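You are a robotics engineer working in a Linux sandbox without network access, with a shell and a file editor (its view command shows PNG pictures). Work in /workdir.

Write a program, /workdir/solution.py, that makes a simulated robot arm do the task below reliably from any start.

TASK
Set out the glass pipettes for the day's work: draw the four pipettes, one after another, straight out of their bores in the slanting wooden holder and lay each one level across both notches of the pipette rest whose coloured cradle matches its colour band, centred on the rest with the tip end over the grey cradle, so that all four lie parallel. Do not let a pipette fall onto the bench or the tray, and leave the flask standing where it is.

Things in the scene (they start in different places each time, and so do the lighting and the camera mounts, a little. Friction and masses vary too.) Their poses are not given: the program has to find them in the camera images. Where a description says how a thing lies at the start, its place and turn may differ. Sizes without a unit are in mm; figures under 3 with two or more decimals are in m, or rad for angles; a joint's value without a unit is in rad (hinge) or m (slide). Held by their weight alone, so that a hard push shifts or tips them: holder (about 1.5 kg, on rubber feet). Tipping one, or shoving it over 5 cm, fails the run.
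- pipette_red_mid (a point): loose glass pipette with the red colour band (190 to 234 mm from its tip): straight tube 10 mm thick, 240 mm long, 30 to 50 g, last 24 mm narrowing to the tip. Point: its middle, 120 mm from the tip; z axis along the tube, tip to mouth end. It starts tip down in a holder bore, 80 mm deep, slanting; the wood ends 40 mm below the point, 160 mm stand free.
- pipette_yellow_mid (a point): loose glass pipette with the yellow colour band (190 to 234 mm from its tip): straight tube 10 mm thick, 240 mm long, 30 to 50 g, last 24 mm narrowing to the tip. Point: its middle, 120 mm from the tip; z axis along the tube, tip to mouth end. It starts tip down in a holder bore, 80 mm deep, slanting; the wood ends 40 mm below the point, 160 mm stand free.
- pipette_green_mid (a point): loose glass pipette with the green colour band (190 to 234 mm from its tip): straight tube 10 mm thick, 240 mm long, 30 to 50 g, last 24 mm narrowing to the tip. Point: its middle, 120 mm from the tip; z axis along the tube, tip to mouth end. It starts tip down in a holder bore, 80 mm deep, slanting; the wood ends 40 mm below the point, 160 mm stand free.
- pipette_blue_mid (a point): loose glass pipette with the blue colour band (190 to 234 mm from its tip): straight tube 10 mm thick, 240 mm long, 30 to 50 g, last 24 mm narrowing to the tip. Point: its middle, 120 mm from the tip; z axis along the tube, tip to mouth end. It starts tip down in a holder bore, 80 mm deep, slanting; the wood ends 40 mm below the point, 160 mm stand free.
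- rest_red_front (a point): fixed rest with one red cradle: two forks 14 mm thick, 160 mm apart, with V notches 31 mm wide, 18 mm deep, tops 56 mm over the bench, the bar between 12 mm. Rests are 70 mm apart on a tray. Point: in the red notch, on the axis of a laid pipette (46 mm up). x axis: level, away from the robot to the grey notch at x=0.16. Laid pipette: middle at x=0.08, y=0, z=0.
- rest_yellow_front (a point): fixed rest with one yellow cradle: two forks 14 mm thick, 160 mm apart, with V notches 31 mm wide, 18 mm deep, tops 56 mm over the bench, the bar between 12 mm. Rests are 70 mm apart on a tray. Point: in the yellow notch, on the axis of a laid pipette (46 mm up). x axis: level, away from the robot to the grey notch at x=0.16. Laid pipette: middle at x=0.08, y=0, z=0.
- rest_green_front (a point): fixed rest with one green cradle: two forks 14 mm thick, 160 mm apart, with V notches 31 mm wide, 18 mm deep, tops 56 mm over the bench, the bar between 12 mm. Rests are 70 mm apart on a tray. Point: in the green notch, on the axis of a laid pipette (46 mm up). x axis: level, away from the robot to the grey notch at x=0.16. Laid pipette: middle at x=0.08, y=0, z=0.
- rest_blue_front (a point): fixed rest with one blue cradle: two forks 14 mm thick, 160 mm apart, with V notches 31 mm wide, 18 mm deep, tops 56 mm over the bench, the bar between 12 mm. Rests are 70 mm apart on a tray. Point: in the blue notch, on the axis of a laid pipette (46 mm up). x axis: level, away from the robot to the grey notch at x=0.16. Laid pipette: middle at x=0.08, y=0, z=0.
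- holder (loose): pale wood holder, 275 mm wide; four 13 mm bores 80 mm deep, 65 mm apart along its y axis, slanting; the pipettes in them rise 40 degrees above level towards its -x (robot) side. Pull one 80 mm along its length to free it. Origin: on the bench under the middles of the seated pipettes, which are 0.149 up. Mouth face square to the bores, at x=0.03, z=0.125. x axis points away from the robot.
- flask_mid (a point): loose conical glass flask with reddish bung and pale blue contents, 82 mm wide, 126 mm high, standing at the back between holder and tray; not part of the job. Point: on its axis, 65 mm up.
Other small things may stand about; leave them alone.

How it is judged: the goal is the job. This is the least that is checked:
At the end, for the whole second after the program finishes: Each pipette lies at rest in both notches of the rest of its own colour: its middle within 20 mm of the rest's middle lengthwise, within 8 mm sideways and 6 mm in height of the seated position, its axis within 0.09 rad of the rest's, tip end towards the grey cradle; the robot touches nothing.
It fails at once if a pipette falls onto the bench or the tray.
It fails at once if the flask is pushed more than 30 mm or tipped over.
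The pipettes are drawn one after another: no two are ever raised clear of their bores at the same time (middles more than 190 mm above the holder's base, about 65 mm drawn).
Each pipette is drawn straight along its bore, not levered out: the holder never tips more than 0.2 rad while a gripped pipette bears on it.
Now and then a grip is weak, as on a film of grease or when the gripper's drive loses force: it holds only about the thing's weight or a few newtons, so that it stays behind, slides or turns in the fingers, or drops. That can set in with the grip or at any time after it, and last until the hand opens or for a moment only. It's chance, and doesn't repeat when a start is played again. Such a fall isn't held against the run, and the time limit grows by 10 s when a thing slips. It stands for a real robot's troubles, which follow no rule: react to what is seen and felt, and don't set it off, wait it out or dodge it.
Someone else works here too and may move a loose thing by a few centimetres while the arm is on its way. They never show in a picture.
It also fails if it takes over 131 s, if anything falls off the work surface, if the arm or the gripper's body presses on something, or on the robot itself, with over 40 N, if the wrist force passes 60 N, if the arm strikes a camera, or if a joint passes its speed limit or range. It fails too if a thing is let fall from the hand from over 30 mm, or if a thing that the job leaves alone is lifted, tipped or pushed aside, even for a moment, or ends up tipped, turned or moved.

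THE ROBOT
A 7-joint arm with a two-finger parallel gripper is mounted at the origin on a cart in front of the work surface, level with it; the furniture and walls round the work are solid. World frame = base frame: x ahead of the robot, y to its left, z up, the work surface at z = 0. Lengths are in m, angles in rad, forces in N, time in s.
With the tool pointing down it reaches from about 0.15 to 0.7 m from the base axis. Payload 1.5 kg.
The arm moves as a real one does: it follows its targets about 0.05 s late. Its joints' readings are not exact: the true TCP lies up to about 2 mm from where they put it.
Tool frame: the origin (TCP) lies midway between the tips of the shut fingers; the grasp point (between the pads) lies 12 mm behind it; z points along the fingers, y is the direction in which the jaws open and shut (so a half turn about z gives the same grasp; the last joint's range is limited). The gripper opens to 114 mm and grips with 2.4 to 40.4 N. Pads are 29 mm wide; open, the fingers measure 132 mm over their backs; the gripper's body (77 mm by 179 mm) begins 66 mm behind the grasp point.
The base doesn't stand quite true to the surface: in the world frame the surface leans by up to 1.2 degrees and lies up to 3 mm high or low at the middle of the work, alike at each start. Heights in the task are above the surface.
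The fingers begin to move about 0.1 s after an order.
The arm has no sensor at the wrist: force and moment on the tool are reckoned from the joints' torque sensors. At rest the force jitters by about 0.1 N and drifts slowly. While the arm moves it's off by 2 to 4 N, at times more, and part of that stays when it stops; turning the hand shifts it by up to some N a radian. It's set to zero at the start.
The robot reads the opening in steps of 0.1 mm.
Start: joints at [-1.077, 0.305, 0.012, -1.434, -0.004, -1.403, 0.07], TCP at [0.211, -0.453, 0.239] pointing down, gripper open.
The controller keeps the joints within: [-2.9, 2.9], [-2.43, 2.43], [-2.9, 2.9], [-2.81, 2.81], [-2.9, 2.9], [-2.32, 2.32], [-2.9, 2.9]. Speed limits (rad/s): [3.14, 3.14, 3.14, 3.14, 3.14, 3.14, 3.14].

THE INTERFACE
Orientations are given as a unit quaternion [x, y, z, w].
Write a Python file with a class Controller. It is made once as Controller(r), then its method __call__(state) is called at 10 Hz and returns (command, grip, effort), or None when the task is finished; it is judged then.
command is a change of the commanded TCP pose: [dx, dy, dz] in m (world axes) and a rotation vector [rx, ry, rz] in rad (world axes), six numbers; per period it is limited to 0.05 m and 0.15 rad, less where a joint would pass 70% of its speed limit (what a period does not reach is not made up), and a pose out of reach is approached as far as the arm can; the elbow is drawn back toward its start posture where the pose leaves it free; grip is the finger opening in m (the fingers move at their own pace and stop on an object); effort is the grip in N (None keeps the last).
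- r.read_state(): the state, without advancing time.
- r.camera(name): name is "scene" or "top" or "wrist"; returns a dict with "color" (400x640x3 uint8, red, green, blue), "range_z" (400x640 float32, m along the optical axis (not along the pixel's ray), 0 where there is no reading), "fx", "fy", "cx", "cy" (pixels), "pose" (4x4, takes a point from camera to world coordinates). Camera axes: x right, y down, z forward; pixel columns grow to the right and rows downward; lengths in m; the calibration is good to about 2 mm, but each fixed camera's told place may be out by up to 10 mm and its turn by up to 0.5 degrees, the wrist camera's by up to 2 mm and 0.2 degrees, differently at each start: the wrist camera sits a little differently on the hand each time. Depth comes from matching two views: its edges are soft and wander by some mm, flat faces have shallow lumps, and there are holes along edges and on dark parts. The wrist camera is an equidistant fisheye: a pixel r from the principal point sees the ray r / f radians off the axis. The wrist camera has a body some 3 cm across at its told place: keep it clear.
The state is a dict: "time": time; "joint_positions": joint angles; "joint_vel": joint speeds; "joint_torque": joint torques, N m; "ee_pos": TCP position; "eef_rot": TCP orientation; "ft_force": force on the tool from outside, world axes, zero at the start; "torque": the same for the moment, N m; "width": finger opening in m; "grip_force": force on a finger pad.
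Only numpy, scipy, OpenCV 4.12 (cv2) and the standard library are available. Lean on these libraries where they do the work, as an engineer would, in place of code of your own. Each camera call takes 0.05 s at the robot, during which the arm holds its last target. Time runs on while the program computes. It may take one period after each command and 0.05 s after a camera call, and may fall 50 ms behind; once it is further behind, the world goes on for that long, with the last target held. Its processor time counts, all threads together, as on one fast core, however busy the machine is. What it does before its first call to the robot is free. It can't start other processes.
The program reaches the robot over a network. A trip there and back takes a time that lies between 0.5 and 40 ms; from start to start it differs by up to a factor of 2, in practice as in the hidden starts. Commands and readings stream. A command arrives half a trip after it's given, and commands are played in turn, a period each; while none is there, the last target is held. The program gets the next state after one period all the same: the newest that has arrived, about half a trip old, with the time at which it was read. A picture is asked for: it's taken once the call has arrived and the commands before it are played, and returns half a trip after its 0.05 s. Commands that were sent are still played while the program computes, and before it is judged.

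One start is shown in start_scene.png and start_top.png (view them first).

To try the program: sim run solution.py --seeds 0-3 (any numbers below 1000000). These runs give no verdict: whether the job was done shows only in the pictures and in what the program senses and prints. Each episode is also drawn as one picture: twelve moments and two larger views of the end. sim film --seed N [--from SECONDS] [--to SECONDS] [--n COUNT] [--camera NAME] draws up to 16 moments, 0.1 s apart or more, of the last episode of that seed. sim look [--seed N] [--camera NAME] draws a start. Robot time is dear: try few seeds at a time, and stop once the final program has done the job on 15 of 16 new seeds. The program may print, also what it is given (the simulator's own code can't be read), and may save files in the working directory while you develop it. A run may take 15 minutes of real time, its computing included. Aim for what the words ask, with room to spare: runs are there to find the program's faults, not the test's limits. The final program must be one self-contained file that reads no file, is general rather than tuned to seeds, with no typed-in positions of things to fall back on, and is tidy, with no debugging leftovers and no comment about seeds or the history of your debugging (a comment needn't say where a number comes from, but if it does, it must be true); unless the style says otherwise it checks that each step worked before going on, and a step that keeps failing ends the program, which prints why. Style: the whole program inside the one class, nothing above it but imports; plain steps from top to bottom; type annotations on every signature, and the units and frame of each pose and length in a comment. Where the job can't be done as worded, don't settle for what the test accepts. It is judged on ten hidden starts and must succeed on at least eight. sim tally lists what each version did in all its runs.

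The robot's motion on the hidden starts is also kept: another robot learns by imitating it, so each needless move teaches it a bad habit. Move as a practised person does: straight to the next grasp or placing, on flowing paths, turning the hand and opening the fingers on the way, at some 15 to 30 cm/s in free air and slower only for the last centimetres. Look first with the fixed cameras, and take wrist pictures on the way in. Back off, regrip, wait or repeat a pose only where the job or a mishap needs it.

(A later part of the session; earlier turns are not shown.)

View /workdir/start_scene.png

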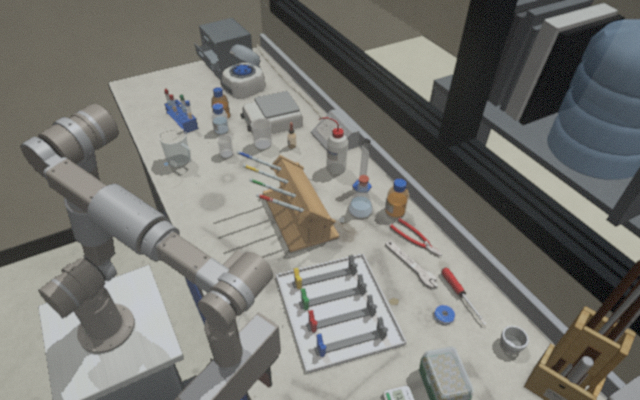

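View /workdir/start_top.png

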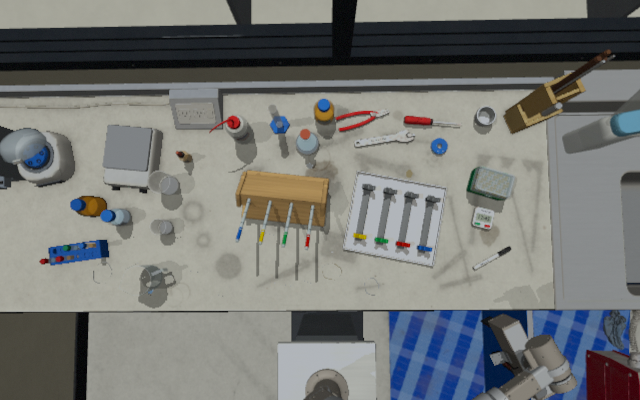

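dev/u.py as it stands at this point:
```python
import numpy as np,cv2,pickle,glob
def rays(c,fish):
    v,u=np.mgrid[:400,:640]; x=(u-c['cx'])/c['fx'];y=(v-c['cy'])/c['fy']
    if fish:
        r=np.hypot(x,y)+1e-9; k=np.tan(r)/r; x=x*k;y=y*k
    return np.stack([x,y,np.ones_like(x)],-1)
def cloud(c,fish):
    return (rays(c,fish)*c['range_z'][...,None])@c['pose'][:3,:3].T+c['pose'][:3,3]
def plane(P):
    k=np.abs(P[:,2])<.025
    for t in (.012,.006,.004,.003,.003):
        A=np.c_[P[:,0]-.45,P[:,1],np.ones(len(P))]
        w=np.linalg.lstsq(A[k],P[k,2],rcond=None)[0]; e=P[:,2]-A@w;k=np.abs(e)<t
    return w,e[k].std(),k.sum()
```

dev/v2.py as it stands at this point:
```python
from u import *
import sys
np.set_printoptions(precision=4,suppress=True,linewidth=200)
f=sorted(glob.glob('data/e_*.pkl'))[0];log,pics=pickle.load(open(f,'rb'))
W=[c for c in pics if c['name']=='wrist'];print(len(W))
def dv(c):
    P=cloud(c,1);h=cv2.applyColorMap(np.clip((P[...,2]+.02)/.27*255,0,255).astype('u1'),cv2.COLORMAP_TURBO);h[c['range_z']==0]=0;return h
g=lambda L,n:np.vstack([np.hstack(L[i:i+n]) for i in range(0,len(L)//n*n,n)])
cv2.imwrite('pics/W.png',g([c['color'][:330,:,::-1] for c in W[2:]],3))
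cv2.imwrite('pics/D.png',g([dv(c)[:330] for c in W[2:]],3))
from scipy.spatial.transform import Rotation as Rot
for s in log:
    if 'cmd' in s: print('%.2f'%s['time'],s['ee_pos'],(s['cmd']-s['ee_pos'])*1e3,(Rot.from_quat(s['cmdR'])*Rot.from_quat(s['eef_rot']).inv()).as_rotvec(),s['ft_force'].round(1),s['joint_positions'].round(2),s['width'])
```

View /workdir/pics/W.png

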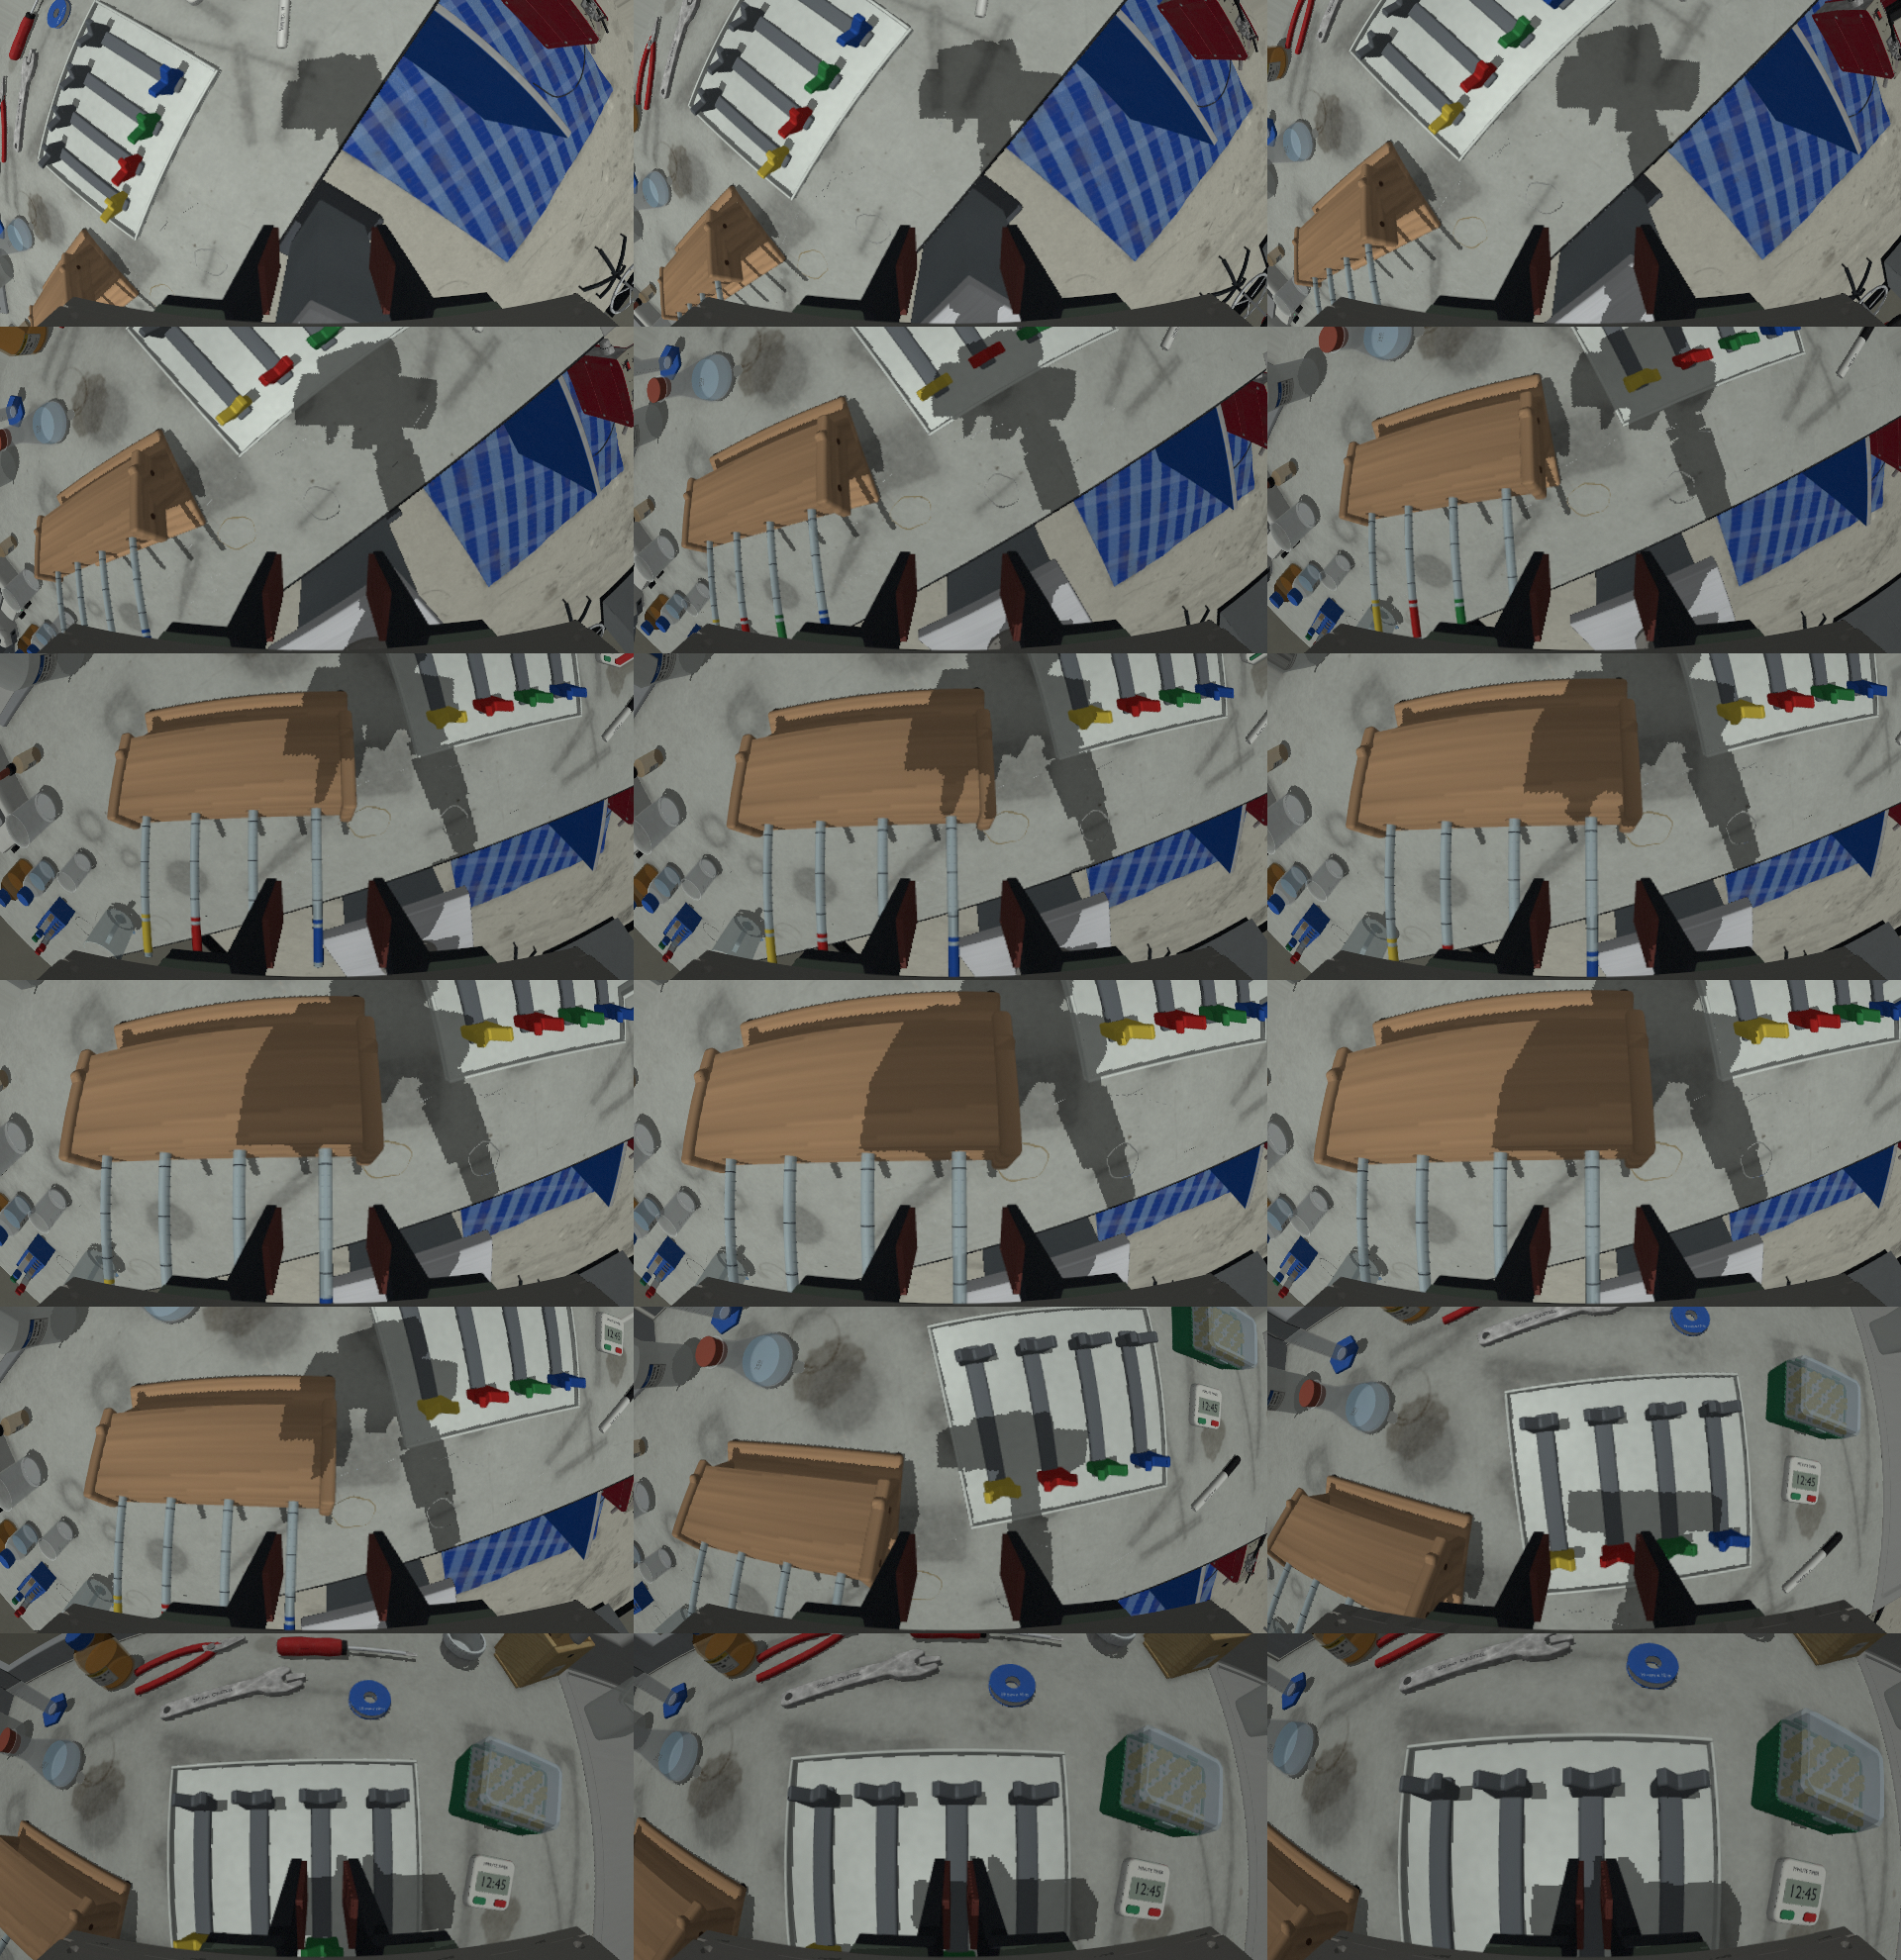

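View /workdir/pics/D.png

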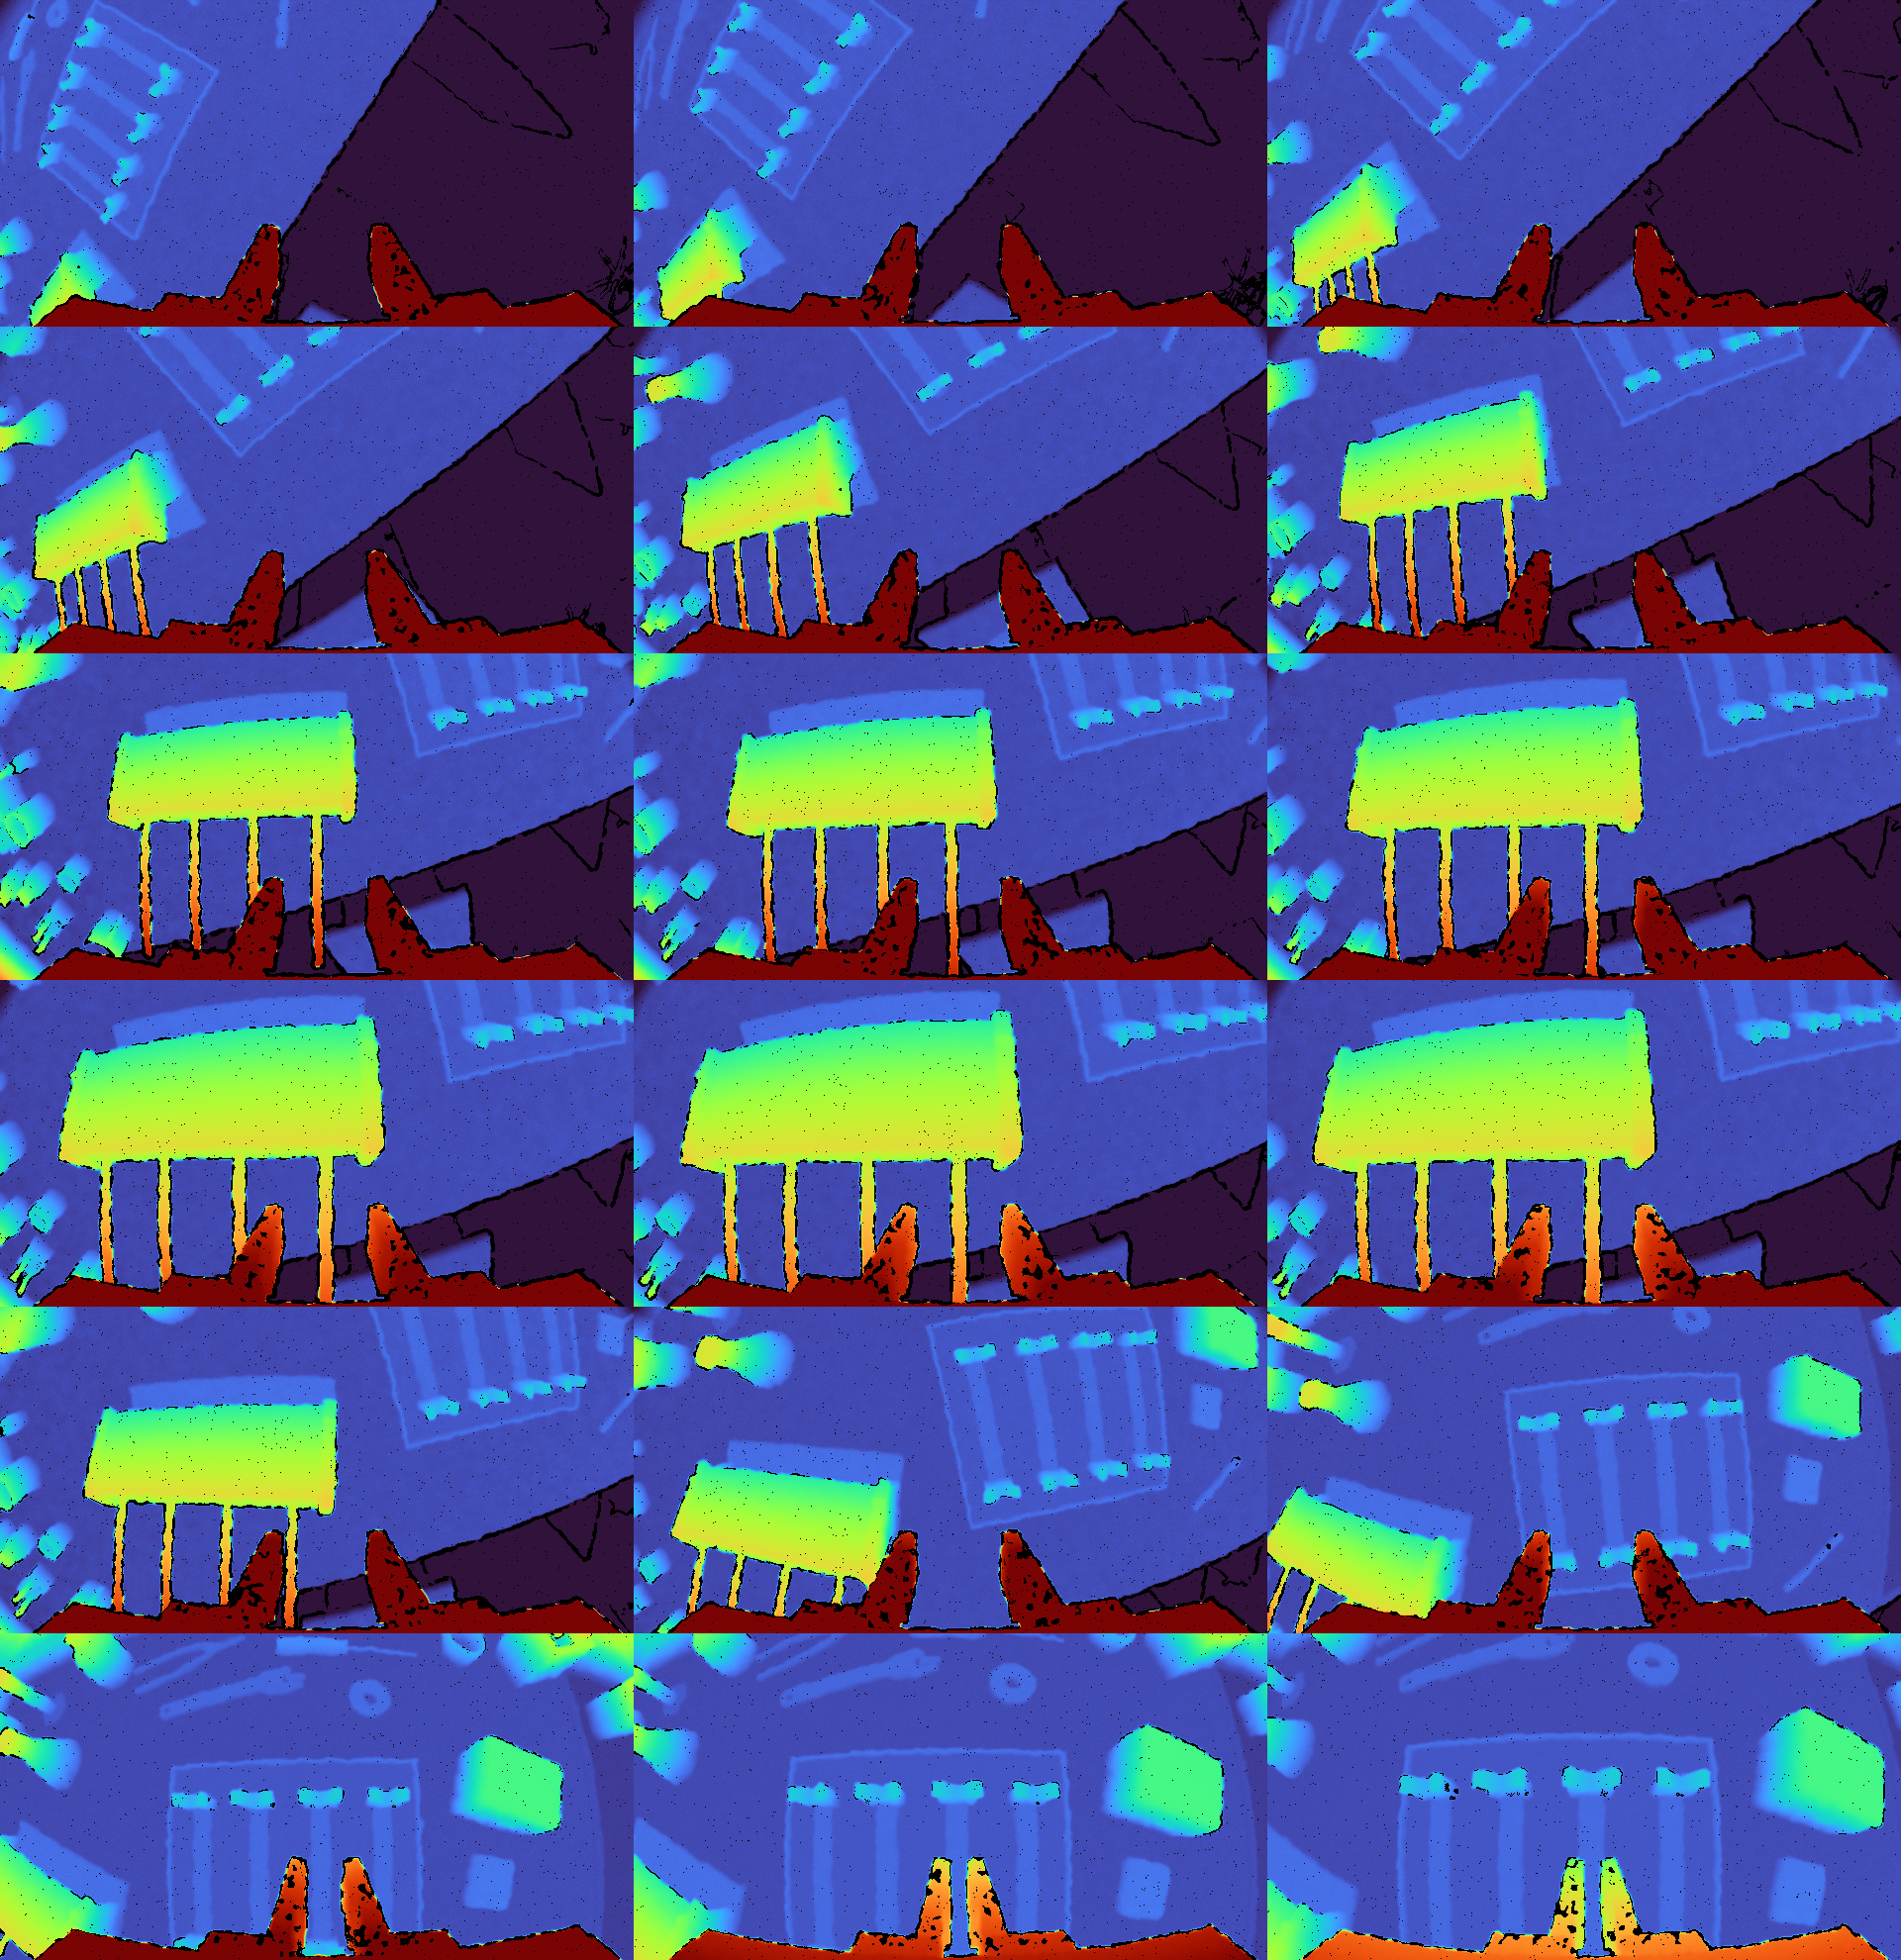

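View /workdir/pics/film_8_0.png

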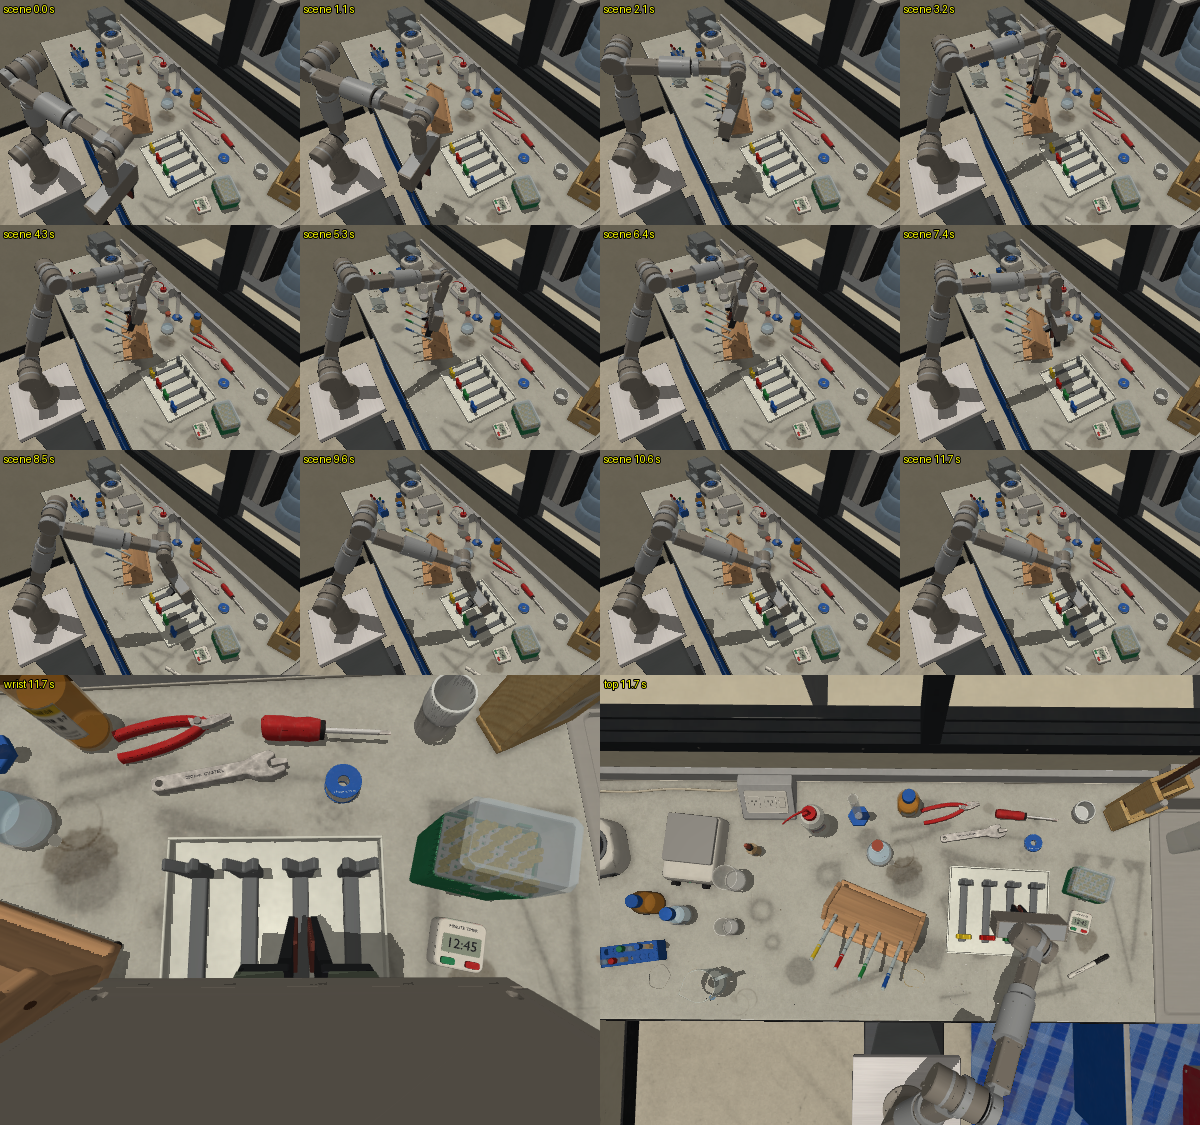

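```bash
cd /workdir; cat >> dev/u.py <<'E'
from scipy.spatial.transform import Rotation as Rot
np.set_printoptions(precision=4,suppress=True,linewidth=200)
def scat(P,C,a,b,ra,rb,sc=2500):
    im=np.full((int((rb[1]-rb[0])*sc),int((ra[1]-ra[0])*sc),3),255,'u1')
    for g in np.arange(-1,1,.02):
        col=(150,150,150) if abs(round(g*100))%10==0 else (225,225,225)
        x=int((g-ra[0])*sc);y=int((rb[1]-g)*sc)
        cv2.line(im,(x,0),(x,9999),col);cv2.line(im,(0,y),(9999,y),col)
        cv2.putText(im,'%d'%round(g*1000),(x,12),0,.35,(0,0,0));cv2.putText(im,'%d'%round(g*1000),(0,y),0,.35,(0,0,0))
    x=((P[:,a]-ra[0])*sc).astype(int);y=((rb[1]-P[:,b])*sc).astype(int);k=(x>=0)&(y>=0)&(x<im.shape[1])&(y<im.shape[0])
    im[y[k],x[k]]=C[k][:,::-1]
    return im
def stack(L):
    w=max(i.shape[1] for i in L);return np.vstack([np.pad(i,((0,5),(0,w-i.shape[1]),(0,0))) for i in L])
E
cat > dev/v3.py <<'E'
from u import *
f=sorted(glob.glob('data/e_*.pkl'))[0];log,pics=pickle.load(open(f,'rb'))
W=[c for c in pics if c['name']=='wrist']
for c in W:
    P=cloud(c,1)[c['range_z']>0];P=P[(P[:,0]>.25)&(P[:,0]<.8)&(abs(P[:,1])<.6)]
    s=c['st2'];R=Rot.from_quat(s['eef_rot'])
    print(*plane(P),R.inv().apply(c['pose'][:3,3]-s['ee_pos']),s['time']-c['st']['time'])
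yh=-.3946;Rh=Rot.from_euler('z',yh);o=np.array([.4353,.1515,0.003])+Rh.apply([.0705,0,0])
L=[]
for ii in ([8],[12],[4,5,16,17]):
    P=np.vstack([cloud(W[i],1)[W[i]['range_z']>0] for i in ii]);C=np.vstack([W[i]['color'][W[i]['range_z']>0] for i in ii])
    Q=Rh.inv().apply(P-o);k=abs(Q[:,1])<.16
    L.append(np.hstack([scat(Q[k],C[k],0,2,(-.12,.16),(-.01,.25)),scat(Q[Q[:,2]>.06],C[Q[:,2]>.06],1,0,(-.18,.18),(-.12,.14))]))
cv2.imwrite('pics/A.png',stack(L))
L=[]
for i in (12,20):
    c=W[i];s=c['st2'];R=Rot.from_quat(s['eef_rot']);m=(c['range_z']>0)&(c['range_z']<.2);Q=R.inv().apply(cloud(c,1)[m]-s['ee_pos'])
    L.append(np.hstack([scat(Q,c['color'][m],1,2,(-.1,.1),(-.14,.02),4000),scat(Q,c['color'][m],0,2,(-.06,.1),(-.14,.02),4000)]))
for ii in ([0,1,2],[17,18,19,20]):
    P=np.vstack([cloud(W[i],1)[W[i]['range_z']>0] for i in ii]);C=np.vstack([W[i]['color'][W[i]['range_z']>0] for i in ii])
    Q=Rot.from_euler('z',.05).apply(P-[.505,-.266,.003]);k=(abs(Q[:,0]-.08)<.13)&(Q[:,2]<.2)
    h=k&(Q[:,2]>.03)
    L.append(np.hstack([scat(Q[k],C[k],1,2,(-.3,.16),(-.02,.2),2000),scat(Q[h],C[h],1,0,(-.16,.16),(-.03,.19),2000)]))
cv2.imwrite('pics/B.png',stack(L))
E
python3 dev/v3.py
```

View /workdir/pics/A.png

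View /workdir/pics/B.png

```text
[ 0.0052 -0.0011  0.0035] 0.0011217399451274208 52350 [ 0.0731 -0.0032 -0.1651] 0.225
[ 0.0049 -0.0019  0.0031] 0.0011065207517371972 55245 [ 0.0761  0.005  -0.1648] 0.08330000000000004
[ 0.0057 -0.0029  0.0025] 0.0012115797941939337 66368 [ 0.0762  0.0066 -0.1648] 0.07500000000000007
[ 0.0069 -0.0045  0.002 ] 0.001309239650198134 71720 [ 0.0758  0.0086 -0.1651] 0.08329999999999993
[ 0.004  -0.0039  0.0018] 0.0012118469118883345 76617 [ 0.0757  0.0089 -0.1645] 0.08339999999999992
[ 0.0012 -0.0034  0.0015] 0.0010669275965419194 80589 [ 0.0737  0.0092 -0.1652] 0.08330000000000037
[ 0.     -0.0034  0.0013] 0.0010447259568573946 83838 [ 0.0727  0.0094 -0.1652] 0.08329999999999993
[-0.0007 -0.0039  0.0013] 0.0010584211243722425 83492 [ 0.0717  0.01   -0.1652] 0.0833999999999997
[-0.0008 -0.0047  0.0014] 0.0010810791243624801 80973 [ 0.0725  0.0012 -0.1666] 0.08329999999999993
[-0.001  -0.0046  0.0014] 0.00104322046817362 83041 [ 0.0735 -0.0025 -0.1698] 0.08329999999999993
[-0.0009 -0.0047  0.0014] 0.0010232090937737448 83103 [ 0.0733 -0.003  -0.1694] 0.08340000000000014
[-0.0009 -0.0046  0.0014] 0.000985315631355514 81301 [ 0.0733 -0.003  -0.1685] 0.08330000000000037
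[-0.0005 -0.0048  0.0015] 0.000983793954320254 80378 [ 0.0731 -0.0031 -0.1657] 0.07500000000000018
[-0.0008 -0.0046  0.0014] 0.0009759507183421134 79772 [ 0.0732 -0.0031 -0.1649] 0.08330000000000037
[-0.0004 -0.0045  0.0014] 0.0011041794796845905 88980 [ 0.0706 -0.0104 -0.1635] 0.08329999999999949
[ 0.0018 -0.0053  0.0013] 0.001428579825003215 93686 [ 0.0716 -0.0122 -0.1653] 0.08329999999999949
[-0.0044 -0.003   0.0023] 0.0014250004628730138 81480 [ 0.0729 -0.0105 -0.1653] 0.07500000000000018
[-0.016  -0.0028  0.0056] 0.0015108284332799118 63786 [ 0.0749 -0.0046 -0.1692] 0.08340000000000103
[-0.0209 -0.0037  0.0069] 0.0014028855489422647 71228 [ 0.0755 -0.0044 -0.1692] 0.08330000000000126
[-0.0223 -0.0041  0.0074] 0.0013856822674651735 81663 [ 0.0742 -0.0027 -0.1684] 0.08330000000000126
[-0.0226 -0.0039  0.0076] 0.0013708265247201782 85915 [ 0.0731 -0.0029 -0.1651] 0.08340000000000103
```

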